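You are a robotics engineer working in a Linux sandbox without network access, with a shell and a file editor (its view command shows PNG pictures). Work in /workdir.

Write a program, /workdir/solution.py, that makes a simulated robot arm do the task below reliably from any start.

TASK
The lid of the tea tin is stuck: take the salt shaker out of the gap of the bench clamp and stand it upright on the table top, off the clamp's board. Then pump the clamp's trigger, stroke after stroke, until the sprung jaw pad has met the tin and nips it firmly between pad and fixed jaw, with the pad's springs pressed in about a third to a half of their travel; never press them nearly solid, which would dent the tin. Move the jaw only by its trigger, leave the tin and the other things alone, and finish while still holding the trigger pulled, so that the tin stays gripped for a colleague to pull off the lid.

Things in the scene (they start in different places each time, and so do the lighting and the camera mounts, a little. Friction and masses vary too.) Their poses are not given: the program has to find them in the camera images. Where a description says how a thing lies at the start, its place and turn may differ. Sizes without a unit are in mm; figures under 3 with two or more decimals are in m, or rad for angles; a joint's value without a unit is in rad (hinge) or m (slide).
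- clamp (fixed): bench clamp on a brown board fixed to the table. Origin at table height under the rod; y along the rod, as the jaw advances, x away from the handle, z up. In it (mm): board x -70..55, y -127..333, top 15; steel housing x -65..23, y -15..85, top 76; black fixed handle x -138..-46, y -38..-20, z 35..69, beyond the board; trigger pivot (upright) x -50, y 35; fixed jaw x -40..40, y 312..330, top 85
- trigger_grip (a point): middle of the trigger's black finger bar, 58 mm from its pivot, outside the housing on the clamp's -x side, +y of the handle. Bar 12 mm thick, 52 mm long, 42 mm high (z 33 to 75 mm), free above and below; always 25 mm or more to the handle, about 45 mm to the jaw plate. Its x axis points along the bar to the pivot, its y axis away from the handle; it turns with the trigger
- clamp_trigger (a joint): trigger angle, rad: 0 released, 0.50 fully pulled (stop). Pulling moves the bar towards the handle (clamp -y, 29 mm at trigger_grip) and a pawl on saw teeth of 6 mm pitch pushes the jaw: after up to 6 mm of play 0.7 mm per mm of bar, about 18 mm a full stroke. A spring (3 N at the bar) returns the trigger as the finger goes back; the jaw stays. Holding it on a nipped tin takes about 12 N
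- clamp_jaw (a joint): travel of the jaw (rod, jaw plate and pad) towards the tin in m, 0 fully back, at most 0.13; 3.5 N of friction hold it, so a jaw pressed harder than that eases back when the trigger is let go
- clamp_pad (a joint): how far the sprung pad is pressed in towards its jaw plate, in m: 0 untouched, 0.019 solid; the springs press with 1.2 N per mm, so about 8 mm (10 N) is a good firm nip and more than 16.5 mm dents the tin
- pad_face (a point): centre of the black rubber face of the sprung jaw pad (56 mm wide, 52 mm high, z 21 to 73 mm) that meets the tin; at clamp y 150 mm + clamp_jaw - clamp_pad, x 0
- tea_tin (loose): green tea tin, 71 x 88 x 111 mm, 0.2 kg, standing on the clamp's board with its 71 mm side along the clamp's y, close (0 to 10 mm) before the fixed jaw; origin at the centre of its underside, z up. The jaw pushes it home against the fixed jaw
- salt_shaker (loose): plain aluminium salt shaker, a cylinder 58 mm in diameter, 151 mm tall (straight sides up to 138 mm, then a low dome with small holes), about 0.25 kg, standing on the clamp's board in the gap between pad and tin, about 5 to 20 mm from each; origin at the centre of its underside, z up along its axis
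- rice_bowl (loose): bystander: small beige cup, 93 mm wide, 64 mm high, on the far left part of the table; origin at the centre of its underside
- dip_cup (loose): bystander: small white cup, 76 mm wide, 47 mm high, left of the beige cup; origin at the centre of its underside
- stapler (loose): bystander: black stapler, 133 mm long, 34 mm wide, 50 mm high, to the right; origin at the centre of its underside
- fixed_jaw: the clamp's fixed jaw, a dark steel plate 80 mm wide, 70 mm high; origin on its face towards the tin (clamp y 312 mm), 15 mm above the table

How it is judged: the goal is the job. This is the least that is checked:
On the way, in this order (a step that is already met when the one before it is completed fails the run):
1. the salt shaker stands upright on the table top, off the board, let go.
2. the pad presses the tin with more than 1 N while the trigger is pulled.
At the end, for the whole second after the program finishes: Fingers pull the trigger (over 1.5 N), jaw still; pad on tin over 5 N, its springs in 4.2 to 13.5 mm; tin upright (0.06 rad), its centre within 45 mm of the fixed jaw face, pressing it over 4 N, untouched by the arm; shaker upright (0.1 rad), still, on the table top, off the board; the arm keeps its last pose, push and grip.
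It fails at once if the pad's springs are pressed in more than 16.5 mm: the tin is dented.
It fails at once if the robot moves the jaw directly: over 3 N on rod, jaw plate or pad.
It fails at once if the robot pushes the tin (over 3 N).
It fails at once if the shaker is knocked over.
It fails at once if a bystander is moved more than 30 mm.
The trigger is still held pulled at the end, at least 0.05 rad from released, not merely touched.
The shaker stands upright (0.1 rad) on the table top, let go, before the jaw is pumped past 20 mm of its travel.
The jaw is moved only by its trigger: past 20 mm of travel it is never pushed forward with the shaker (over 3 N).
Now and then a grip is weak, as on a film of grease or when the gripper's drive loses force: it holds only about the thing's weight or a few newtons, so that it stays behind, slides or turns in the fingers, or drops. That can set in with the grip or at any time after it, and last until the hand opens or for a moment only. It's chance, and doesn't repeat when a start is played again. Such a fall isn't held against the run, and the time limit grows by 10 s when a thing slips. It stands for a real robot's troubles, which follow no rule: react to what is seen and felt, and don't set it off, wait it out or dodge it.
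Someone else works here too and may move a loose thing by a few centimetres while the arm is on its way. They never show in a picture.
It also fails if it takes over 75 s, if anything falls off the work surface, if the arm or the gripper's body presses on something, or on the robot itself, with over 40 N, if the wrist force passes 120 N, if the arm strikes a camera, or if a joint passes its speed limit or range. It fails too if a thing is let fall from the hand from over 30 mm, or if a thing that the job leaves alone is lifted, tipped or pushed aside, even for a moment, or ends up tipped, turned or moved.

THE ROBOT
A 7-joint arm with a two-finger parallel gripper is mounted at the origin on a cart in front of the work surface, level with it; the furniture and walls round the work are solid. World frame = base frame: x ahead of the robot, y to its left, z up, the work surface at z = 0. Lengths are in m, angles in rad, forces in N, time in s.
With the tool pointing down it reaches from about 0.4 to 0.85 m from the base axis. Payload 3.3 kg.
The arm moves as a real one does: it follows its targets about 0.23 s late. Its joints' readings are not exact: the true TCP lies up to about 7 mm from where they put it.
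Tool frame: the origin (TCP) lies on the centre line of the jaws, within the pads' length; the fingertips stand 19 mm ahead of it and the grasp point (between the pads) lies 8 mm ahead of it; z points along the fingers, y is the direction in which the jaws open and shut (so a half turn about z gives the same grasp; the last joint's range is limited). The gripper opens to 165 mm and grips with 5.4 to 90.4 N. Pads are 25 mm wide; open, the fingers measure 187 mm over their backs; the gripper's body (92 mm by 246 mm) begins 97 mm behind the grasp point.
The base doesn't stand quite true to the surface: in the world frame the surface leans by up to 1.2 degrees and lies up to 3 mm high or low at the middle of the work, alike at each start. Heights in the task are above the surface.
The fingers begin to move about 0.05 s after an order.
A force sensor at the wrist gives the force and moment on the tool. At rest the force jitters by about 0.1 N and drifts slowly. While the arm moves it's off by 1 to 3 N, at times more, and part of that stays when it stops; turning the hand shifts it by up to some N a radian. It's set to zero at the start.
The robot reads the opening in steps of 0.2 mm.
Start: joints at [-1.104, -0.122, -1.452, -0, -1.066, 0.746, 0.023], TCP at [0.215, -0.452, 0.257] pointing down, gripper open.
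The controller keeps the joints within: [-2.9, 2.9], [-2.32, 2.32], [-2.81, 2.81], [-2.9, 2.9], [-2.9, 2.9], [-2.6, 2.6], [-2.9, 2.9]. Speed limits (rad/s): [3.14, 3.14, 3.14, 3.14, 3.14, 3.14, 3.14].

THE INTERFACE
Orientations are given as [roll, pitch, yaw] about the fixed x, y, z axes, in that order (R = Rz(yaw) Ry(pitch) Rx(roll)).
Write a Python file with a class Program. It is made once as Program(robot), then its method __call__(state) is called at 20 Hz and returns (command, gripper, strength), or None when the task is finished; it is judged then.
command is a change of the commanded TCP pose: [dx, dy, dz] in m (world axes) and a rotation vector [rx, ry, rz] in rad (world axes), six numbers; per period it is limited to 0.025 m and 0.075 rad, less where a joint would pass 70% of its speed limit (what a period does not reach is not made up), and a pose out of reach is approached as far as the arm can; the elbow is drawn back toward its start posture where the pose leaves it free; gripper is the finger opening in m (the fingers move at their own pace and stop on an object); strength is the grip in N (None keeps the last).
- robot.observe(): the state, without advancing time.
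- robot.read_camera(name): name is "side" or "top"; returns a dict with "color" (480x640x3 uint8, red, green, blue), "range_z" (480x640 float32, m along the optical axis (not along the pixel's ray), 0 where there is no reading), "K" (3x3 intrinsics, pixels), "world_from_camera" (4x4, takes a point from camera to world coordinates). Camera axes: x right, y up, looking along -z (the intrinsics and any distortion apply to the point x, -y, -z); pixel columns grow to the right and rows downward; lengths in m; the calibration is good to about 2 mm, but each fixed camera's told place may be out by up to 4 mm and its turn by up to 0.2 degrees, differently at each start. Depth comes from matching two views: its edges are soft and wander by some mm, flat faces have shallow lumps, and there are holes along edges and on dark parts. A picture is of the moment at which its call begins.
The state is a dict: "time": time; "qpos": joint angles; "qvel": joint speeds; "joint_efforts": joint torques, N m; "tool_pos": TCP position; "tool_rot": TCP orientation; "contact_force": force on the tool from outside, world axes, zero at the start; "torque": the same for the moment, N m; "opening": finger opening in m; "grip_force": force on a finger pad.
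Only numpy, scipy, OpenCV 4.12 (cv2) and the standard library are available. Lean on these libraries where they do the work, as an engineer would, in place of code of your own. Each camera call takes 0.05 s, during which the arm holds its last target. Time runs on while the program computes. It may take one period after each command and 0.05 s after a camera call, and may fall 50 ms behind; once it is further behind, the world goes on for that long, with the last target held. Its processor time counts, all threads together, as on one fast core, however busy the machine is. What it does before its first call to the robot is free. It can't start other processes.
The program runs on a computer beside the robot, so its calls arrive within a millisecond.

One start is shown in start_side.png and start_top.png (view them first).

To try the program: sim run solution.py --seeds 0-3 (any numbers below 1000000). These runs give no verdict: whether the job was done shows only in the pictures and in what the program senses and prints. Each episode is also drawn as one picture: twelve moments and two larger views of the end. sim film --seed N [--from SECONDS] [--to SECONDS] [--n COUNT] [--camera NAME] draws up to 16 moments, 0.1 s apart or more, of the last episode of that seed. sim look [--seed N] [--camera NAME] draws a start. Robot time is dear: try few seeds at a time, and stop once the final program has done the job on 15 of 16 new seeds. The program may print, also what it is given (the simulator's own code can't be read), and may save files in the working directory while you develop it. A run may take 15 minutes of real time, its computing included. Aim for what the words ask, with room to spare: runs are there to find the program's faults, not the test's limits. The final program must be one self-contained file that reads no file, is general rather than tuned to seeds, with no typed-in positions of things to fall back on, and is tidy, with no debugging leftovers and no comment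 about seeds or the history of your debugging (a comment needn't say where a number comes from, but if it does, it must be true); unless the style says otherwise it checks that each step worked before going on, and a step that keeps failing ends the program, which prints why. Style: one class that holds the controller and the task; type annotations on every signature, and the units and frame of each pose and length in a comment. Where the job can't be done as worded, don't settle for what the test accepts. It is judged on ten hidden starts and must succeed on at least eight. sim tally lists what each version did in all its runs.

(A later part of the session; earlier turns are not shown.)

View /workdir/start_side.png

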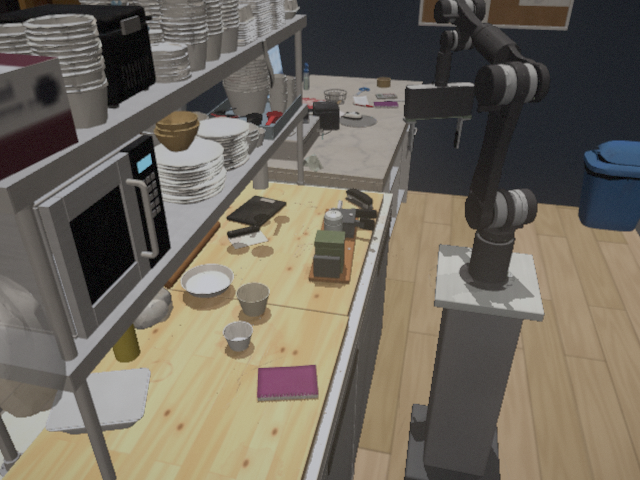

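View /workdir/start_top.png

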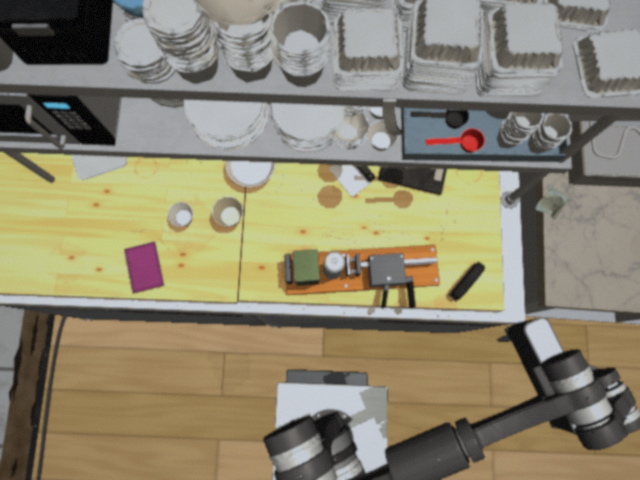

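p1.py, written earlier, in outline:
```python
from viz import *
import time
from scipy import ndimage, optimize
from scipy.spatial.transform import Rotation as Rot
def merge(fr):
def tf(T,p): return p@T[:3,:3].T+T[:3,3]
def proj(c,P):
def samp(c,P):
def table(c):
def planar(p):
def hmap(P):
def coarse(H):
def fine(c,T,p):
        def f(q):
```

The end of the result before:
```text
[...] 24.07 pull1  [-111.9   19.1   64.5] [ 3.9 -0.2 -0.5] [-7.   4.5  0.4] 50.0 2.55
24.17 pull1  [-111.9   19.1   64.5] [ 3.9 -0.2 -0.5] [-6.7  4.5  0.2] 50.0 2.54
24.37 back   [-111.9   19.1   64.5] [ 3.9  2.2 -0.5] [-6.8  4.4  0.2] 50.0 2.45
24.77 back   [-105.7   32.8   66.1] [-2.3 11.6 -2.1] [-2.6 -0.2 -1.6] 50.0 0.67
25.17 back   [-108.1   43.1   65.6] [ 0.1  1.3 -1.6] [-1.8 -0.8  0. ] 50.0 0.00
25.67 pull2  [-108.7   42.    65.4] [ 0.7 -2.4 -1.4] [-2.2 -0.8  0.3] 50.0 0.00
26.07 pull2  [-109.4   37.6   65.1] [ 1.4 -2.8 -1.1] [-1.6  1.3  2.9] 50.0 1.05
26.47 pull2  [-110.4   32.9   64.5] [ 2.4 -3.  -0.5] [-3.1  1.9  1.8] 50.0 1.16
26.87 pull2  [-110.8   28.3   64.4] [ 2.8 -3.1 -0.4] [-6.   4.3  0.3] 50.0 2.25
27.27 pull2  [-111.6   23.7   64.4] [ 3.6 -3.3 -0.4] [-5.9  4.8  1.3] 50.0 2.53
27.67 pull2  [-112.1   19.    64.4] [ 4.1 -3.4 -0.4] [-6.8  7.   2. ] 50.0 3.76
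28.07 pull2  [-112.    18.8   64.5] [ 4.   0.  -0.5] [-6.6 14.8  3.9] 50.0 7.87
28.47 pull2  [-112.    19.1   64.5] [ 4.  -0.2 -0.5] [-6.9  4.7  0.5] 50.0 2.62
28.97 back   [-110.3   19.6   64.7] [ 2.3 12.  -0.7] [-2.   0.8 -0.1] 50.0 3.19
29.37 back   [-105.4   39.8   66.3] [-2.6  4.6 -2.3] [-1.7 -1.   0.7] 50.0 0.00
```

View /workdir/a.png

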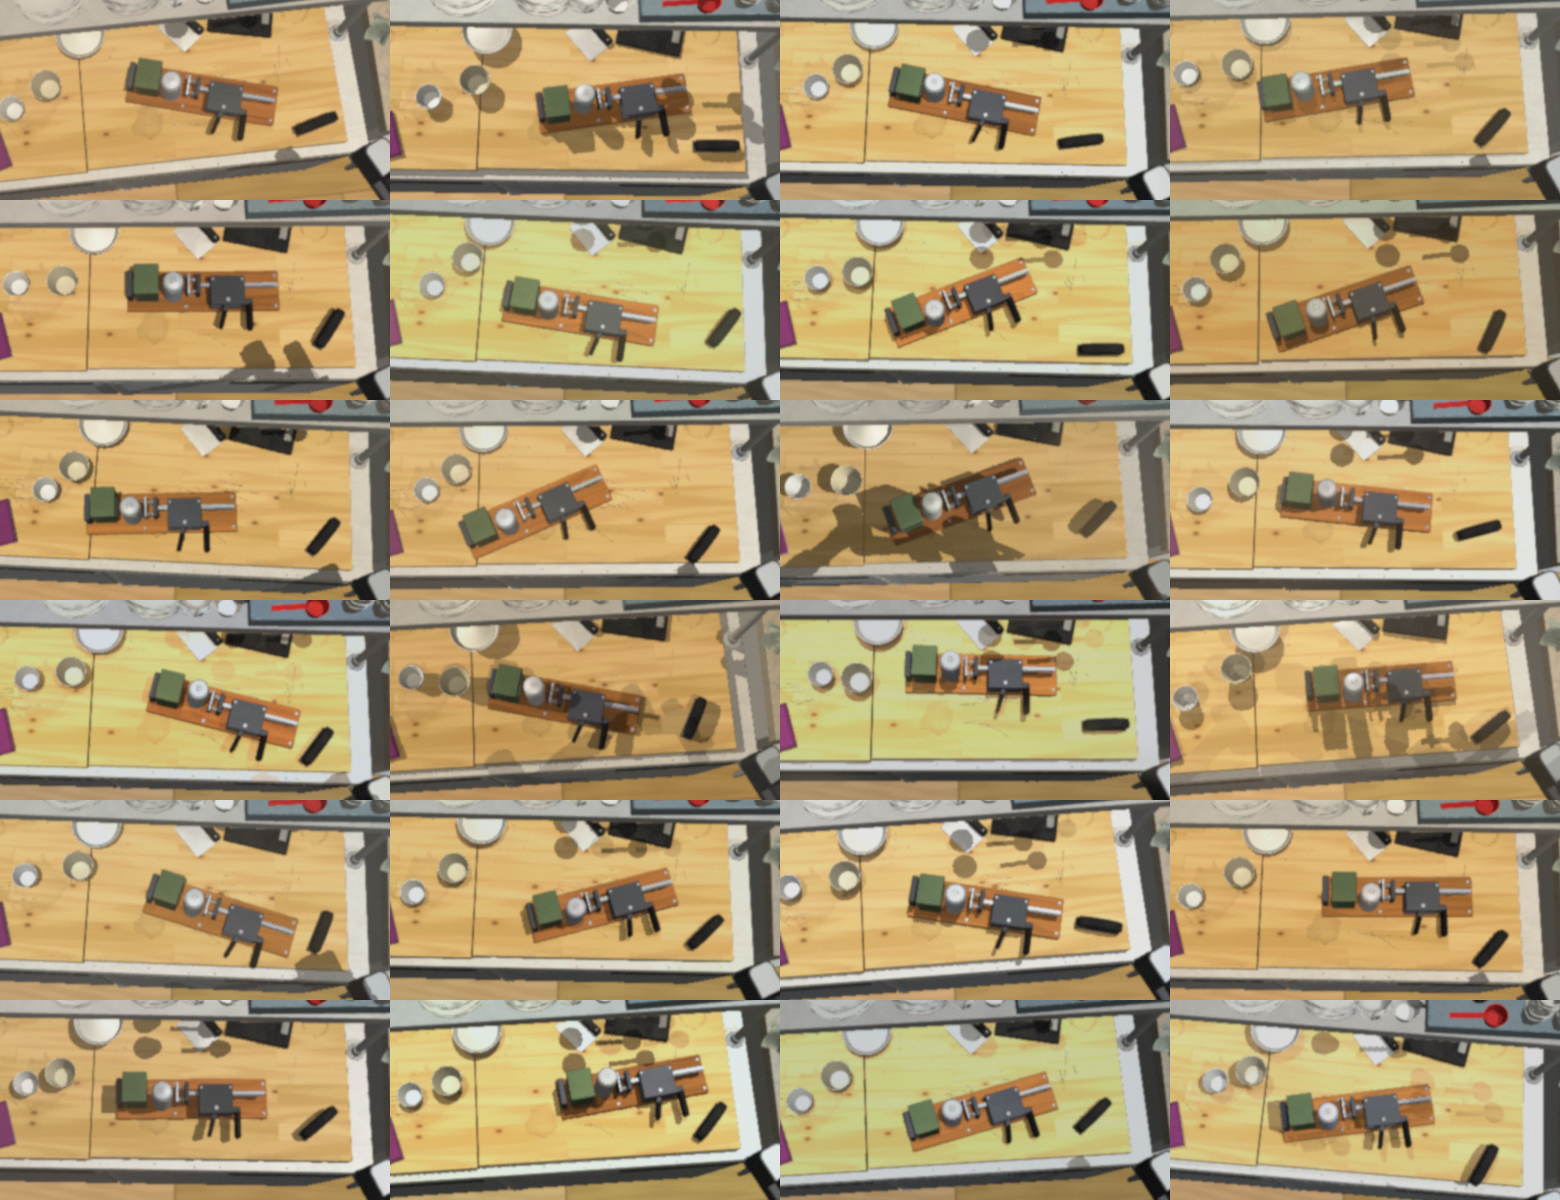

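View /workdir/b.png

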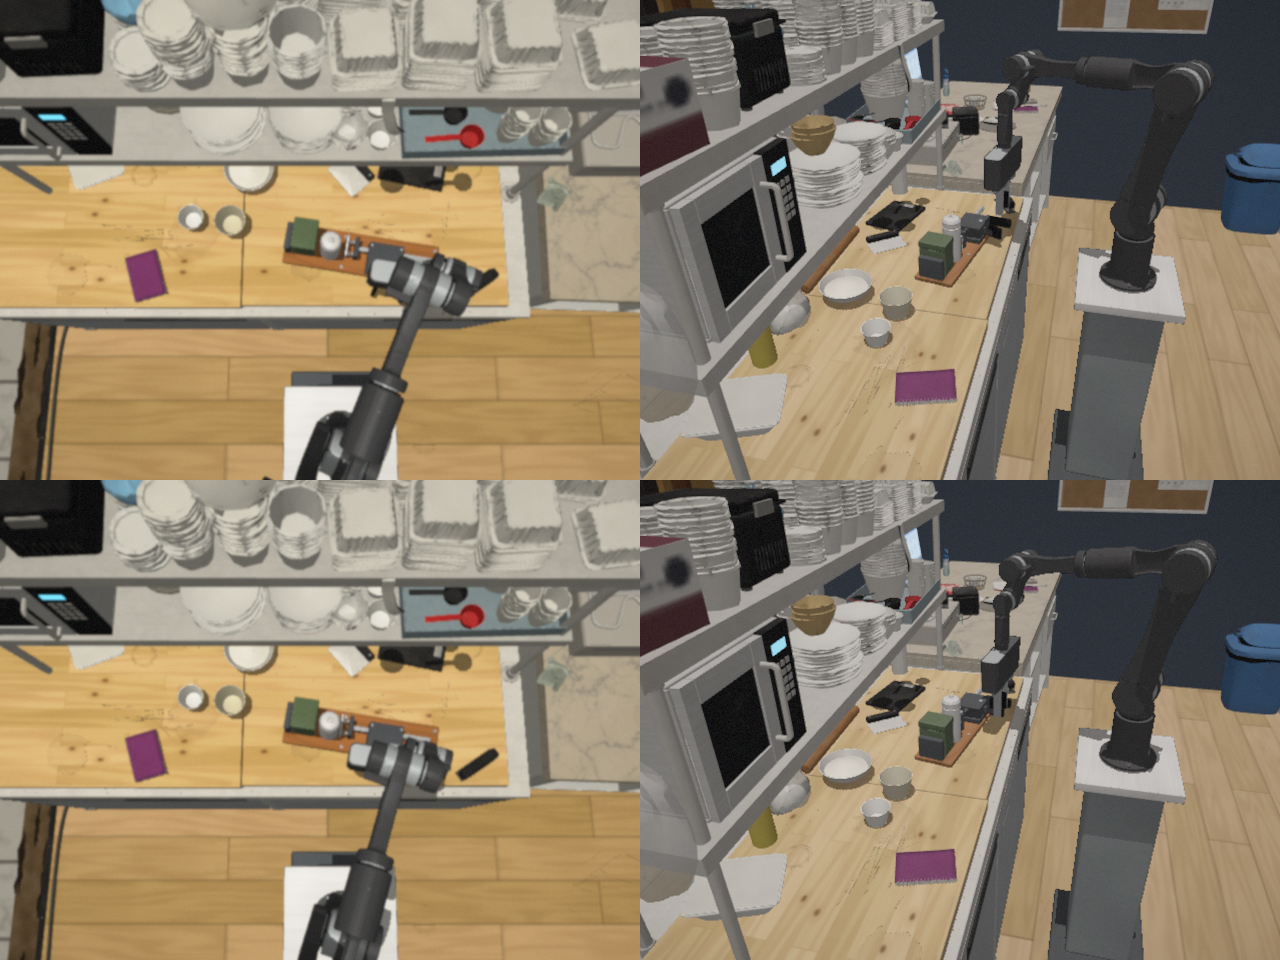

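```bash
cd /workdir; cat > solution.py <<'E'
"""Take the salt shaker out of the bench clamp, then pump the clamp until it nips the tea tin.

The clamp is found in the top picture and then touched, which ties the picture to the arm.
The shaker is taken by the part that stands above the tin and carried low, sideways out of the
gap. The trigger is pumped by one finger of the wide-open hand while the arm stands still; the
load on that finger tells how far the pad's springs are pressed in.

Units are m, rad, N and s throughout. Frames:
  world  the robot's base frame.
  table  the world frame, levelled so that z = 0 is the table top.
  clamp  origin on the table under the rod, y as the jaw advances, x away from the handle, z up.
A pose is a 4x4 matrix. The "tip" is the point midway between the two fingertips.
"""
from typing import Any, Callable, Generator, Optional

import cv2
import numpy as np
from numpy.typing import ArrayLike
from scipy import ndimage, optimize
from scipy.spatial.transform import Rotation

Steps = Generator[np.ndarray, None, Any]  # yields one TCP command per period (m, rad, world)
View = dict[str, np.ndarray]  # a camera reading, plus "points" (m, world)

# Robot (s; lengths in m, tool frame).
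PERIOD = 0.05
TIP_AHEAD = 0.019
FINGER_HALF_WIDTH = 0.0125
FULL_OPENING = 0.165
SHELF_GAP = 0.085  # kept between the tool's axis and the shelf over the table
SHELF_LEVER = 0.165  # height of the shelf's underside over the tip on the shaker
MAX_LEAN = 0.30  # rad, of the hand away from the shelf

# Boxes as x from, x to, y from, y to, top (m, clamp frame).
BOARD = (-0.070, 0.055, -0.127, 0.333, 0.015)
HOUSING = (-0.065, 0.023, -0.015, 0.085, 0.076)
HANDLE = (-0.138, -0.046, -0.038, -0.020, 0.069)
FIXED_JAW = (-0.040, 0.040, 0.312, 0.330, 0.085)
TIN = (-0.044, 0.044, 0.236, 0.307, 0.126)
# Edges that show clearly from above, as x, y of each end and z (m, clamp frame).
CLAMP_EDGES = (
    (0.055, -0.120, 0.055, 0.130, 0.015),
    (-0.070, 0.100, -0.070, 0.325, 0.0),
    (-0.070, -0.120, -0.070, -0.050, 0.0),
    (-0.065, -0.127, -0.015, -0.127, 0.015),
    (0.020, -0.127, 0.050, -0.127, 0.015),
    (0.023, -0.010, 0.023, 0.080, 0.076),
    (-0.040, -0.015, -0.012, -0.015, 0.076),
    (-0.135, -0.038, -0.075, -0.038, 0.069),
    (-0.035, 0.330, 0.035, 0.330, 0.085),
)
GAP_MIDDLE = 0.192  # y midway between pad and tin (m, clamp frame)
LOOKOUT = (-0.110, -0.045, 0.200)  # tip place that leaves the gap in view (m, clamp frame)

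# Shaker (m; heights above its underside).
SHAKER_RADIUS = 0.029
SHAKER_SHOULDER = 0.138
SHAKER_GRASP = 0.117  # tip height: the fingers stay above the tin
SHAKER_LIFT = 0.009
HOVER_HEIGHT = 0.215  # tip height from which the side camera sees the shaker (m, clamp frame)
SHAKER_STRENGTH = 45.0  # N

# Trigger. A bearing is the bar's direction from the pivot, from clamp -x towards +y (rad).
PIVOT = np.array([-0.050, 0.035, 0.057])  # at the tip's height for pulling (m, clamp frame)
RELEASED_BEARING = 0.25
FINGER_BEARING = 0.30  # beyond the bar's, so that only the pad's inner edge ever meets the bar
FINGER_RADIUS = 0.055  # m, from the pivot to that edge
BAR_RADIUS = 0.058  # m, from the pivot to where forces on the bar are reckoned
BAR_HALF_THICKNESS = 0.006  # m
STROKE_END = 0.475  # rad of trigger: three teeth, and short of the stop
JAW_PER_BAR = 0.7
PAD_STIFFNESS = 1200.0  # N/m
NIP_LEAST, NIP_AIM, NIP_MOST = 0.0068, 0.0079, 0.0100  # m of pad travel
TRIGGER_STRENGTH = 20.0  # N

# Height map (m, table frame; rows run along x, columns along y).
CELL = 0.004
MAP_ORIGIN = np.array([0.1, -0.7])
MAP_SHAPE = (220, 350)


class Program:
    """The controller and the task, written as generators that yield one command per period."""

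    def __init__(self, robot: Any) -> None:
        cv2.setNumThreads(1)
        self.robot = robot
        self.state = robot.observe()
        self.target_pos = np.array(self.state["tool_pos"])  # commanded TCP (m, world)
        self.target_rot = Rotation.from_euler("xyz", self.state["tool_rot"])  # world
        self.opening = FULL_OPENING  # commanded, m
        self.strength = SHAKER_STRENGTH  # commanded, N
        self.table = np.eye(4)  # pose of the table in the world, as the top camera sees it
        self.clamp = np.eye(4)  # pose of the clamp in the world, as the top camera sees it
        self.arm_error = np.zeros(3)  # arm's reading minus the true place (m, clamp frame)
        self.shelf_x = np.inf  # front of the shelf (m, world)
        self.steps = self.task()

    def __call__(self, state: dict[str, Any]) -> Optional[tuple[np.ndarray, float, float]]:
        self.state = state
        try:
            command = next(self.steps, None)
        except RuntimeError as reason:
            print(f"Giving up: {reason}")
            return None
        return None if command is None else (command, self.opening, self.strength)

    # ------------------------------------------------------------------ the task

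    def task(self) -> Steps:
        self.survey()
        yield from self.touch_clamp()
        yield from self.clear_gap()
        yield from self.nip_tin()

    def touch_clamp(self) -> Steps:
        """Measure arm_error on the handle's side, the housing's side and the handle's top."""
        x, y = -0.105, (HANDLE[2] + HANDLE[3]) / 2  # tip over the handle (m, clamp frame)
        low, high = 0.048, HANDLE[4] + 0.020  # tip heights (m, clamp frame)
        self.opening = 0.056
        yield from self.move([x, y, 0.13], 0.35, self.hand_rotation(0.0), settle=0.15)
        if (yield from self.move([x, y, low], 0.09, stop=self.finger_loaded)):
            raise RuntimeError("the fingers met something while straddling the handle")

        tip = yield from self.touch([0, -1, 0], 0.040, "the handle's side")
        self.arm_error[1] = tip[1] + self.state["opening"] / 2 - HANDLE[3]
        yield from self.move([x + 0.008, y, low], 0.06)

        tip = yield from self.touch([1, 0, 0], 0.040, "the housing")
        self.arm_error[0] = tip[0] + FINGER_HALF_WIDTH - HOUSING[0]
        yield from self.move([x, y, low], 0.08, settle=0.0)
        yield from self.move([x, y, high], 0.10)

        yield from self.move_fingers(0.0, 0.2)
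        tip = yield from self.touch([0, 0, -1], 0.045, "the handle's top")
        self.arm_error[2] = tip[2] - HANDLE[4]
        yield from self.move([x, y, high], 0.10, settle=0.0)

    def clear_gap(self) -> Steps:
        """Move the shaker until the top camera shows it standing at its spot on the table."""
        spot = None
        for tries_left in range(5, -1, -1):
            yield from self.move(LOOKOUT, 0.25, self.shelf_safe_rotation(0.0))
            view = self.look("top")
            shaker = self.find_shaker(view)
            if spot is not None and np.linalg.norm(shaker - spot) < 0.014:
                return
            if tries_left:
                spot = self.choose_spot(view, shaker)
                yield from self.move_shaker(shaker, spot)
        raise RuntimeError("the shaker could not be stood on the table")

    def move_shaker(self, shaker: np.ndarray, spot: np.ndarray) -> Steps:
        """Try once to take the shaker's underside from shaker to spot (m, clamp frame)."""
        reach = self.transform(self.clamp, np.array([shaker, spot]))[:, 0].max()
        before = self.shaker_from_side(shaker)
        yield from self.move_fingers(0.10, np.inf, settle=0.0)
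        yield from self.move([*shaker[:2], HOVER_HEIGHT], 0.22, self.shelf_safe_rotation(reach))
        if not np.linalg.norm(self.shaker_from_side(shaker) - before) < 0.008:
            print("The shaker has been moved; looking again.")
            return

        grasp = shaker + [0, 0, SHAKER_GRASP]
        if (yield from self.move(grasp, 0.08, stop=self.finger_loaded)):
            print("A finger met something above the shaker; looking again.")
        else:
            yield from self.trim(grasp)
            empty = yield from self.mean_force()
            yield from self.move_fingers(2 * SHAKER_RADIUS + 0.012, 0.15, settle=0.0)
            yield from self.move_fingers(2 * SHAKER_RADIUS - 0.008, 0.03)
            if self.shaker_gripped():
                yield from self.carry(grasp, spot + [0, 0, SHAKER_GRASP], empty)
            else:
                print("No firm grip on the shaker; letting go to try again.")
            yield from self.move_fingers(2 * SHAKER_RADIUS + 0.012, 0.04, settle=0.0)
            yield from self.move_fingers(0.10, 0.15)
        yield from self.move([*self.tip()[:2], LOOKOUT[2]], 0.15, settle=0.1)

    def carry(self, start: np.ndarray, end: np.ndarray, empty: np.ndarray) -> Steps:
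        """Carry the shaker between two tip places (m, clamp frame) and rest it on its underside.

        empty is the wrist force without it (N, clamp axes). If it slips while over the board
        it is put down there, to be gripped afresh.
        """
        yield from self.move(start + [0, 0, SHAKER_LIFT], 0.03)
        weight = (empty - (yield from self.mean_force()))[2]
        loads = [weight] * 4

        def slipping() -> bool:
            loads.append((empty - self.force())[2])
            lost = not self.shaker_gripped() or np.mean(loads[-4:]) < weight - 1.0
            return lost and BOARD[0] < self.tip()[0] < BOARD[1]

        height = start[2] + SHAKER_LIFT
        if weight < 1.3 or not self.shaker_gripped():
            print("The shaker did not come up with the hand; putting it back.")
        elif ((yield from self.move([start[0], end[1], height], 0.05, settle=0.0, stop=slipping))
              or (yield from self.move([*end[:2], height], 0.06, settle=0.15, stop=slipping))):
            print("The shaker is slipping; putting it down.")
            back = np.clip(start[:2] - self.tip()[:2], -0.018, 0.018)
            yield from self.move([*(self.tip()[:2] + back), height], 0.06)
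        else:
            yield from self.move(end + [0, 0, SHAKER_LIFT], 0.04)
        yield from self.touch([0, 0, -1], 0.030, "the surface under the shaker", empty)

    def nip_tin(self) -> Steps:
        """Pump the trigger until the tin is nipped, and keep it pulled."""
        along, across = self.bar_axes(FINGER_BEARING)
        place = (PIVOT + (FINGER_RADIUS + FINGER_HALF_WIDTH) * along
                 + (BAR_HALF_THICKNESS + 0.007 - FULL_OPENING / 2) * across)  # tip (m, clamp frame)
        self.opening, self.strength = FULL_OPENING, TRIGGER_STRENGTH
        yield from self.move(place + [0, 0, 0.04], 0.15, self.hand_rotation(-FINGER_BEARING))
        if (yield from self.move(place, 0.06, stop=self.finger_loaded)):
            raise RuntimeError("a finger met something on its way down beside the trigger")
        yield from self.trim(place)
        empty = yield from self.mean_force()

        free_force = None  # N at the bar that drive the jaw through the empty gap
        for stroke in range(1, 13):
            angles, forces = yield from self.pull_trigger(empty, free_force)
            if free_force is None:
                driving = forces[(angles > 0.30) & (angles < 0.42)]
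                if len(driving) and np.median(driving) > 3.5:
                    free_force = float(np.median(driving))
                elif stroke == 3:
                    raise RuntimeError("pulling the trigger does not drive the jaw")
            else:
                nip = yield from self.confirm_nip(angles, self.pad_travel(forces, free_force))
                if nip is not None:
                    print(f"Tin nipped on stroke {stroke}, springs in about {nip * 1e3:.1f} mm.")
                    return
            yield from self.move_fingers(FULL_OPENING, 0.16)
            if self.finger_loaded():
                raise RuntimeError("the finger does not come free of the trigger")
        raise RuntimeError("the pad has not nipped the tin after twelve strokes")

    def pull_trigger(self, empty: np.ndarray, free_force: Optional[float]) -> Steps:
        """Pull to the stroke's end or the nip; return the angles (rad) and bar forces (N) met."""
        record = []
        while True:
            angle, force = self.trigger_angle(), self.bar_force(empty)
            record.append((angle, force))
            pressed = 0.0 if free_force is None else self.pad_travel(force, free_force)
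            stalled = self.state["opening"] - self.opening > 0.012 or self.opening < 0.075
            if angle >= STROKE_END or pressed >= NIP_AIM or stalled:
                return np.array(record).T
            careful = pressed > 0.002 or angle > STROKE_END - 0.06
            self.opening -= (0.012 if careful else 0.06) * PERIOD
            yield from self.wait(PERIOD)

    def confirm_nip(self, angles: np.ndarray, pressed: np.ndarray) -> Steps:
        """Return the pad's travel (m) if the stroke ended in a nip that holds, else None.

        angles (rad) and pressed (m, judged by force) cover the stroke. Springs take up load over
        a distance, which tells them from the trigger's stop.
        """
        if pressed[-1] < NIP_LEAST:
            return None
        jaw_per_angle = JAW_PER_BAR * BAR_RADIUS  # m/rad
        earlier = np.flatnonzero(pressed < pressed[-1] - 0.003)[-1]
        if (angles[-1] - angles[earlier]) * jaw_per_angle < 0.0018:
            return None
        load = self.state["grip_force"]
        yield from self.wait(1.0)
        nip = pressed[-1] + (self.trigger_angle() - angles[-1]) * jaw_per_angle
        holds = self.state["grip_force"] > 0.6 * load and NIP_LEAST <= nip <= NIP_MOST
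        return nip if holds else None

    # ------------------------------------------------------------------ feeling

    def tip(self) -> np.ndarray:
        """Where the tip is (m, clamp frame)."""
        ahead = Rotation.from_euler("xyz", self.state["tool_rot"]).apply([0, 0, TIP_AHEAD])
        return self.to_clamp(self.state["tool_pos"] + ahead) - self.arm_error

    def force(self) -> np.ndarray:
        """The wrist force (N, clamp axes)."""
        return self.state["contact_force"] @ self.clamp[:3, :3]

    def mean_force(self) -> Steps:
        """Stand still briefly and return the mean wrist force (N, clamp axes)."""
        samples = []
        for _ in range(5):
            yield from self.wait(PERIOD)
            samples.append(self.force())
        return np.mean(samples, axis=0)

    def finger_loaded(self) -> bool:
        return self.state["grip_force"] > 0.4

    def shaker_gripped(self) -> bool:
        return (abs(self.state["opening"] - 2 * SHAKER_RADIUS) < 0.004
                and self.state["grip_force"] > 0.5 * SHAKER_STRENGTH)

    def finger_edge(self) -> np.ndarray:
        """From the pivot to the pad's edge that pulls the bar (m, clamp x and y)."""
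        along, across = self.bar_axes(FINGER_BEARING)
        edge = self.tip() + self.state["opening"] / 2 * across - FINGER_HALF_WIDTH * along
        return (edge - PIVOT)[:2]

    def trigger_angle(self) -> float:
        """How far the finger holds the trigger pulled (rad; negative before they meet)."""
        x, y = self.finger_edge()
        bearing = np.arctan2(y, -x) - np.arcsin(BAR_HALF_THICKNESS / np.hypot(x, y))
        return RELEASED_BEARING - bearing

    def bar_force(self, empty: np.ndarray) -> float:
        """The pull (N at BAR_RADIUS); empty is the unloaded wrist force (N, clamp axes)."""
        along, _ = self.bar_axes(RELEASED_BEARING - self.trigger_angle())
        normal = 2 * self.state["grip_force"]  # the reading is the mean of the two pads
        friction = (empty - self.force()) @ along
        moment = normal * (self.finger_edge() @ along[:2]) + friction * BAR_HALF_THICKNESS
        return moment / BAR_RADIUS

    @staticmethod
    def pad_travel(force: ArrayLike, free_force: float) -> np.ndarray:
        """How far the springs are in (m) when the advancing jaw takes this bar force (N)."""
        return (np.asarray(force) - free_force) / (JAW_PER_BAR * PAD_STIFFNESS)

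    # ------------------------------------------------------------------ moving

    def command(self, pos: np.ndarray, rot: Rotation) -> Steps:
        """Set the TCP's target (m, world) for one period."""
        change = np.r_[pos - self.target_pos, (rot * self.target_rot.inv()).as_rotvec()]
        self.target_pos, self.target_rot = np.array(pos), rot
        yield change

    def wait(self, seconds: float) -> Steps:
        for _ in range(round(seconds / PERIOD)):
            yield np.zeros(6)

    def move(self, tip: ArrayLike, speed: float, rot: Optional[Rotation] = None,
             settle: float = 0.35, stop: Optional[Callable[[], bool]] = None) -> Steps:
        """Take the tip straight to a place (m, clamp frame) at a mean speed (m/s).

        The hand turns to rot (world) on the way. Halts and returns True if stop() comes true.
        """
        start_pos, start_rot = self.target_pos, self.target_rot
        rot = start_rot if rot is None else rot
        goal = self.transform(self.clamp, tip + self.arm_error) - rot.apply([0, 0, TIP_AHEAD])
        shift, turn = goal - start_pos, (rot * start_rot.inv()).as_rotvec()
        seconds = max(np.linalg.norm(shift) / speed, np.linalg.norm(turn) / 0.8, 0.25)
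        phases = np.arange(1, np.ceil((seconds + settle) / PERIOD) + 1) * PERIOD / seconds
        for share in (1 - np.cos(np.pi * np.minimum(phases, 1))) / 2:
            yield from self.command(start_pos + share * shift,
                                    Rotation.from_rotvec(share * turn) * start_rot)
            if stop is not None and stop():
                yield from self.command(self.state["tool_pos"], self.target_rot)
                return True
        return False

    def trim(self, tip: np.ndarray) -> Steps:
        """Take out what the arm has stopped short of a tip place (m, clamp frame)."""
        error = tip - self.tip()
        if np.linalg.norm(error) > 0.012:
            raise RuntimeError("the arm does not reach its target")
        yield from self.command(self.target_pos + self.clamp[:3, :3] @ error * 0.7, self.target_rot)
        yield from self.wait(0.2)

    def touch(self, direction: ArrayLike, reach: float, what: str,
              empty: Optional[np.ndarray] = None) -> Steps:
        """Creep along a clamp axis, up to reach (m); return the tip at contact (m, clamp frame).

        Bare fingers feel with their pads. With the shaker in hand, give the wrist force of the
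        empty hand (N, clamp axes), and the wrist does the feeling.
        """
        bare = empty is None
        rest, limit, speed = (self.force(), 6.0, 0.018) if bare else (empty, 1.5, 0.012)
        heading = self.clamp[:3, :3] @ direction
        for _ in range(round(reach / (speed * PERIOD))):
            if (rest - self.force()) @ direction > limit or (bare and self.finger_loaded()):
                tip = self.tip()
                lead = (self.target_pos - self.state["tool_pos"]) @ heading
                yield from self.command(self.target_pos - lead * heading, self.target_rot)
                return tip
            yield from self.command(self.target_pos + speed * PERIOD * heading, self.target_rot)
        if bare:
            raise RuntimeError(f"{what} is not where the camera showed it")
        print(f"Did not feel {what}.")
        return self.tip()

    def move_fingers(self, opening: float, speed: float, settle: float = 0.2) -> Steps:
        """Change the opening (m) at a speed (m/s)."""
        count = int(abs(opening - self.opening) / (speed * PERIOD)) + 1
        for step in np.linspace(self.opening, opening, count + 1)[1:]:
            self.opening = float(step)
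            yield from self.wait(PERIOD)
        yield from self.wait(settle)

    def hand_rotation(self, yaw: float) -> Rotation:
        """Hand down (world), its jaws turned by yaw (rad) from the clamp's y."""
        return Rotation.from_matrix(self.clamp[:3, :3]) * Rotation.from_euler("yz", [np.pi, yaw])

    def shelf_safe_rotation(self, reach: float) -> Rotation:
        """Hand down (world), jaws along the shelf, leaning clear of it up to world x = reach (m)."""
        lean = np.clip((reach + SHELF_GAP - self.shelf_x) / SHELF_LEVER, 0, MAX_LEAN)
        return Rotation.from_matrix(self.table[:3, :3]) * Rotation.from_euler("y", np.pi - lean)

    # ------------------------------------------------------------------ seeing

    def look(self, camera: str) -> View:
        """The mean of three readings of a camera."""
        frames = [self.robot.read_camera(camera) for _ in range(3)]
        depths = np.array([frame["range_z"] for frame in frames])
        readings = (depths > 0).sum(axis=0)
        rows, columns = np.nonzero(readings)
        depth = depths.sum(axis=0)[rows, columns] / readings[rows, columns]
        view = dict(frames[0], color=np.mean([f["color"] for f in frames], 0, dtype=np.float32))
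        rays = np.c_[columns, rows, np.ones(len(rows))] @ np.linalg.inv(view["K"]).T * [1, -1, -1]
        view["points"] = self.transform(view["world_from_camera"], rays * depth[:, None])
        return view

    def survey(self) -> None:
        """Find the table, the shelf over it and the clamp."""
        for _ in range(3):
            view = self.look("top")
            self.table = self.find_table(view)
            score, guess = self.match_clamp(self.height_map(view))
            if score > 0.55:
                break
        else:
            raise RuntimeError("the clamp is not to be seen")
        points, normals = [], []
        for x0, y0, x1, y1, z in CLAMP_EDGES:
            length = np.hypot(x1 - x0, y1 - y0)
            count = int(length / 0.003)
            points += list(np.linspace([x0, y0, z], [x1, y1, z], count))
            normals += [[(y1 - y0) / length, (x0 - x1) / length, 0]] * count
        self.clamp = self.table @ guess
        for width in (0.008, 0.005, 0.0025):
            self.clamp = self.fit_outline(view, self.clamp, points, normals, width, turn=True)

        x, y, z = view["points"].T
        shelf = x[(x > self.clamp[0, 3]) & (abs(y) < 0.3) & (z > 0.25) & (z < 0.7)]
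        if len(shelf) > 200:
            self.shelf_x = np.percentile(shelf, 0.5)

    def find_table(self, view: View) -> np.ndarray:
        """The pose of the table in the world, as this camera sees it."""
        x, y, z = view["points"].T
        near = view["points"][(abs(z) < 0.03) & (x > 0.3) & (x < 0.85) & (abs(y) < 0.5)]
        if len(near) < 1000:
            raise RuntimeError("the table is not to be seen")
        terms = np.c_[near[:, :2], np.ones(len(near))]
        flat = np.ones(len(near), bool)
        for tolerance in (0.012, 0.008, 0.006, 0.005, 0.005):
            plane = np.linalg.lstsq(terms[flat], near[flat, 2], rcond=None)[0]
            flat = abs(terms @ plane - near[:, 2]) < tolerance
        return self.pose([0, 0, plane[2]], [plane[1], -plane[0], 0])

    def height_map(self, view: View) -> np.ndarray:
        """Heights of what lies below the shelf (m, table frame); -1 where nothing is seen."""
        points = self.transform(np.linalg.inv(self.table), view["points"])
        cells = np.round((points[:, :2] - MAP_ORIGIN) / CELL).astype(int)
        inside = ((cells >= 0) & (cells < MAP_SHAPE)).all(axis=1) & (points[:, 2] < 0.22)
        heights = np.full(MAP_SHAPE, -1, np.float32)
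        np.maximum.at(heights, tuple(cells[inside].T), points[inside, 2].astype(np.float32))
        return np.where(heights > -1, heights, cv2.dilate(heights, np.ones((3, 3))))

    def match_clamp(self, heights: np.ndarray) -> tuple[float, np.ndarray]:
        """The best correlation of the clamp's shape with the map, and its pose (table frame)."""
        heights = heights.clip(0, TIN[4])
        half = np.array([50, 65])  # cells
        middle = np.array([0, 0.1])  # of the template (m, clamp frame)
        grid = (np.stack(np.indices(2 * half + 1), axis=-1) - half) * CELL
        matches = []
        for yaw in np.radians(np.arange(-50, 51, 2)):
            turn = Rotation.from_euler("z", yaw).as_matrix()[:2, :2]
            x, y = np.moveaxis(grid @ turn + middle, -1, 0)
            template = np.zeros(x.shape, np.float32)
            for x0, x1, y0, y1, top in (BOARD, HOUSING, HANDLE, FIXED_JAW, TIN):
                template[(x > x0) & (x < x1) & (y > y0) & (y < y1)] = top
            scores = cv2.matchTemplate(heights, template, cv2.TM_CCOEFF_NORMED)
            _, score, _, corner = cv2.minMaxLoc(scores)
            origin = MAP_ORIGIN + (corner[::-1] + half) * CELL - turn @ middle
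            matches.append((score, self.pose([*origin, 0], [0, 0, yaw])))
        return max(matches, key=lambda match: match[0])

    def fit_outline(self, view: View, guess: np.ndarray, points: ArrayLike, normals: ArrayLike,
                    width: float, turn: bool) -> np.ndarray:
        """Slide (and turn) a world pose until the colour changes most across an outline.

        points (m) and normals are in that pose's frame; colours are taken width (m) to each side.
        """
        sides = np.array(points) + np.multiply.outer([width, -width], normals)
        camera_from_guess = np.linalg.inv(view["world_from_camera"]) @ guess

        def shift(change: np.ndarray) -> np.ndarray:
            return self.pose([*change[:2], 0], [0, 0, change[2] if turn else 0])

        def cost(change: np.ndarray) -> float:
            rays = self.transform(camera_from_guess @ shift(change), sides) * [1, -1, -1]
            pixels = (rays / rays[..., 2:] @ view["K"].T)[..., :2].astype(np.float32)
            outer, inner = cv2.remap(view["color"], pixels, None, cv2.INTER_LINEAR)
            return -float(np.linalg.norm(outer - inner, axis=1).mean())

        steps = np.diag([0.003, 0.003, 0.015] if turn else [0.003, 0.003])
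        start = np.zeros(len(steps))
        options = {"initial_simplex": np.vstack([start, steps]), "xatol": 1e-4, "fatol": 0.05}
        return guess @ shift(optimize.minimize(cost, start, method="Nelder-Mead", options=options).x)

    def find_shaker(self, view: View) -> np.ndarray:
        """The centre of the standing shaker's underside (m, clamp frame), from the top view."""
        points = self.to_clamp(view["points"])
        x, y, z = points.T
        over_tin = (abs(x) < TIN[1] + 0.02) & (y > TIN[2] - 0.008)
        tall = points[(z > np.where(over_tin, 0.145, 0.137)) & (z < 0.18)
                      & (np.hypot(x, y - GAP_MIDDLE) < 0.17)
                      & (view["points"][:, 0] < self.shelf_x)]
        if len(tall):
            tall = tall[np.linalg.norm(tall - np.median(tall, axis=0), axis=1) < 0.04]
        if len(tall) < 50:
            raise RuntimeError("no standing shaker is to be seen in or beside the clamp")
        x, y, _ = tall.mean(axis=0)
        on_board = BOARD[0] - 0.01 < x < BOARD[1] + 0.01
        base = np.array([x, y, BOARD[4] if on_board else 0.0])

        # The outline is the far half of the shoulder and the near half of the underside.
        angles = np.linspace(0, 2 * np.pi, 90, endpoint=False)
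        normals = np.c_[np.cos(angles), np.sin(angles), np.zeros(len(angles))]
        outline = SHAKER_RADIUS * normals
        sight = base - self.to_clamp(view["world_from_camera"][:3, 3])
        outline[normals @ sight > 0, 2] = SHAKER_SHOULDER
        pose = self.clamp @ self.pose(base, [0, 0, 0])
        for width in (0.004, 0.002):
            pose = self.fit_outline(view, pose, outline, normals, width, turn=False)
        return self.to_clamp(pose[:3, 3])

    def shaker_from_side(self, shaker: np.ndarray) -> np.ndarray:
        """Middle of the top of the shaker last seen at shaker, in the side view, or NaN.

        Both are in m, clamp frame; only x and y are returned, good for telling whether it moved.
        """
        view = self.look("side")
        levelled = self.table @ np.linalg.inv(self.find_table(view))
        points = self.transform(np.linalg.inv(self.clamp) @ levelled, view["points"])
        x, y, z = (points - shaker).T
        top = points[(np.hypot(x, y) < 0.08) & (z > 0.125) & (z < 0.160), :2]
        return np.median(top, axis=0) if len(top) > 20 else np.full(2, np.nan)

    def choose_spot(self, view: View, shaker: np.ndarray) -> np.ndarray:
        """The roomier of the spots either side of the gap for the shaker (m, clamp frame)."""
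        margin = SHAKER_RADIUS + 0.020
        spots = np.array([[BOARD[0] - margin, GAP_MIDDLE, 0], [BOARD[1] + margin, GAP_MIDDLE, 0]])
        if shaker[2] < BOARD[4]:
            spots = spots[spots[:, 0] * shaker[0] > 0]
        uneven = abs(ndimage.median_filter(self.height_map(view), 3)) > 0.010
        cells = MAP_ORIGIN + np.argwhere(uneven) * CELL
        others = self.to_clamp(self.transform(self.table, np.c_[cells, np.zeros(len(cells))]))
        others = others[((others[:, 0] < BOARD[0] - 0.02) | (others[:, 0] > BOARD[1] + 0.045))
                        & (np.linalg.norm((others - shaker)[:, :2], axis=1) > 0.085)]
        room = np.linalg.norm(others - spots[:, None], axis=2).min(axis=1) - SHAKER_RADIUS
        furthest = self.shelf_x - SHELF_GAP + MAX_LEAN * SHELF_LEVER  # world x
        room = np.minimum(room, furthest + 0.02 - self.transform(self.clamp, spots)[:, 0])
        if room.max() < 0.008:
            raise RuntimeError("there is no room for the shaker beside the clamp")
        return spots[room.argmax()]

    # ------------------------------------------------------------------ geometry

    def to_clamp(self, points: np.ndarray) -> np.ndarray:
        """World points (m) in the clamp frame."""
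        return self.transform(np.linalg.inv(self.clamp), points)

    @staticmethod
    def transform(pose: np.ndarray, points: np.ndarray) -> np.ndarray:
        """Points (m) given in a pose's own frame, in the frame that the pose is given in."""
        return points @ pose[:3, :3].T + pose[:3, 3]

    @staticmethod
    def pose(position: ArrayLike, rotation_vector: ArrayLike) -> np.ndarray:
        """A pose from a position (m) and a rotation vector (rad) in one frame."""
        matrix = np.eye(4)
        matrix[:3, :3] = Rotation.from_rotvec(rotation_vector).as_matrix()
        matrix[:3, 3] = position
        return matrix

    @staticmethod
    def bar_axes(bearing: float) -> tuple[np.ndarray, np.ndarray]:
        """Unit vectors (clamp axes) out along a bar at a bearing (rad), and away from the handle."""
        sin, cos = np.sin(bearing), np.cos(bearing)
        return np.array([-cos, sin, 0]), np.array([sin, cos, 0])
E
cat > dev.py <<'E'
import sys,pickle,time; sys.path.insert(0,'/workdir')
import numpy as np, solution as S
np.set_printoptions(precision=1,suppress=True)
class Program(S.Program):
    def __init__(s,r):
        super().__init__(r); s.log=[]; s.views=[]; s.strokes=[]
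    def phase(s):
        g=s.steps;n=[]
        while g is not None and hasattr(g,'gi_code'): n.append(g.gi_code.co_name); g=g.gi_yieldfrom
        return '/'.join(n[1:])
    def look(s,c):
        v=super().look(c); s.views.append((s.state['time'],c,{k:x for k,x in v.items() if k!='points'})); return v
    def find_shaker(s,v):
        r=super().find_shaker(v); print(f"{s.state['time']:.1f} shaker",r*1e3,'world',s.transform(s.clamp,r)*1e3,'err',s.arm_error*1e3); return r
    def shaker_from_side(s,v):
        r=super().shaker_from_side(v); print('side',r*1e3); return r
    def pull_trigger(s,*a):
        r=yield from super().pull_trigger(*a); s.strokes.append((r,a[1])); return r
    def __call__(s,st):
        r=super().__call__(st)
        s.log.append(dict(st,ph=s.phase(),tip=s.tip(),f=s.force(),o=s.opening,cmd=s.target_pos))
        if r is None:
            s.look('top');s.look('side')
            n=f'data/r{time.time_ns()//1000%10**10}.pkl';print(n)
            pickle.dump(dict(log=s.log,views=s.views,strokes=s.strokes,F=s.clamp,T=s.table,shelf=s.shelf_x),open(n,'wb'))
        return r
E
cat > off.py <<'E'
from p1 import *
import solution as S, itertools
class R:
    def __init__(s,d): s.d=d; s.i=itertools.count()
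    def observe(s): return s.d['st']
    def read_camera(s,n): return s.d[n][next(s.i)%3]
ims=[]
for i in range(6):
    p=S.Program(R(load(i)));t=time.process_time();p.survey();t1=time.process_time();v=p.look('top');s=p.find_shaker(v);sp=p.choose_spot(v,s)
    print(i,p.clamp[:3,3].round(4),round(p.shelf_x,3),s.round(4),sp,tf(p.clamp,sp).round(3),p.shaker_from_side(s).round(4),round(t1-t,2),round(time.process_time()-t1,2))
    im=rect(v,p.clamp,.153,-.15,.07,.1,.35);cv2.circle(im,(int((.35-s[1])*2000),int((.07-s[0])*2000)),58,(0,0,255));ims.append(im)
cv2.imwrite('a.png',np.vstack([np.hstack(ims[:3]),np.hstack(ims[3:])]))
E
python3 off.py
```

View /workdir/a.png

```text
0 [ 0.5272 -0.1688 -0.0059] 0.7 [-0.0132  0.1979  0.015 ] [0.104 0.192 0.   ] [ 0.662  0.003 -0.001] [-0.0311  0.226 ] 0.6 0.38
1 [ 0.5443 -0.1882 -0.0118] 0.694 [-0.0123  0.1896  0.015 ] [0.104 0.192 0.   ] [ 0.628  0.013 -0.007] [-0.0149  0.1981] 0.54 0.31
2 [ 0.6403 -0.1438 -0.0024] 0.695 [-0.0221  0.1964  0.015 ] [-0.119  0.192  0.   ] [ 0.527  0.051 -0.001] [-0.0187  0.2111] 0.49 0.29
3 [ 0.61   -0.1471  0.0044] 0.693 [-0.008   0.1856  0.015 ] [0.104 0.192 0.   ] [0.635 0.07  0.007] [-0.0024  0.2092] 0.52 0.29
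4 [ 0.5367 -0.1868 -0.0082] 0.692 [-0.0062  0.1923  0.015 ] [-0.119  0.192  0.   ] [ 0.493  0.035 -0.006] [-0.0071  0.208 ] 0.51 0.35
5 [ 0.5344 -0.1841 -0.0098] 0.695 [-0.0288  0.1959  0.015 ] [-0.119  0.192  0.   ] [ 0.468  0.032 -0.007] [-0.0342  0.208 ] 0.58 0.3
```

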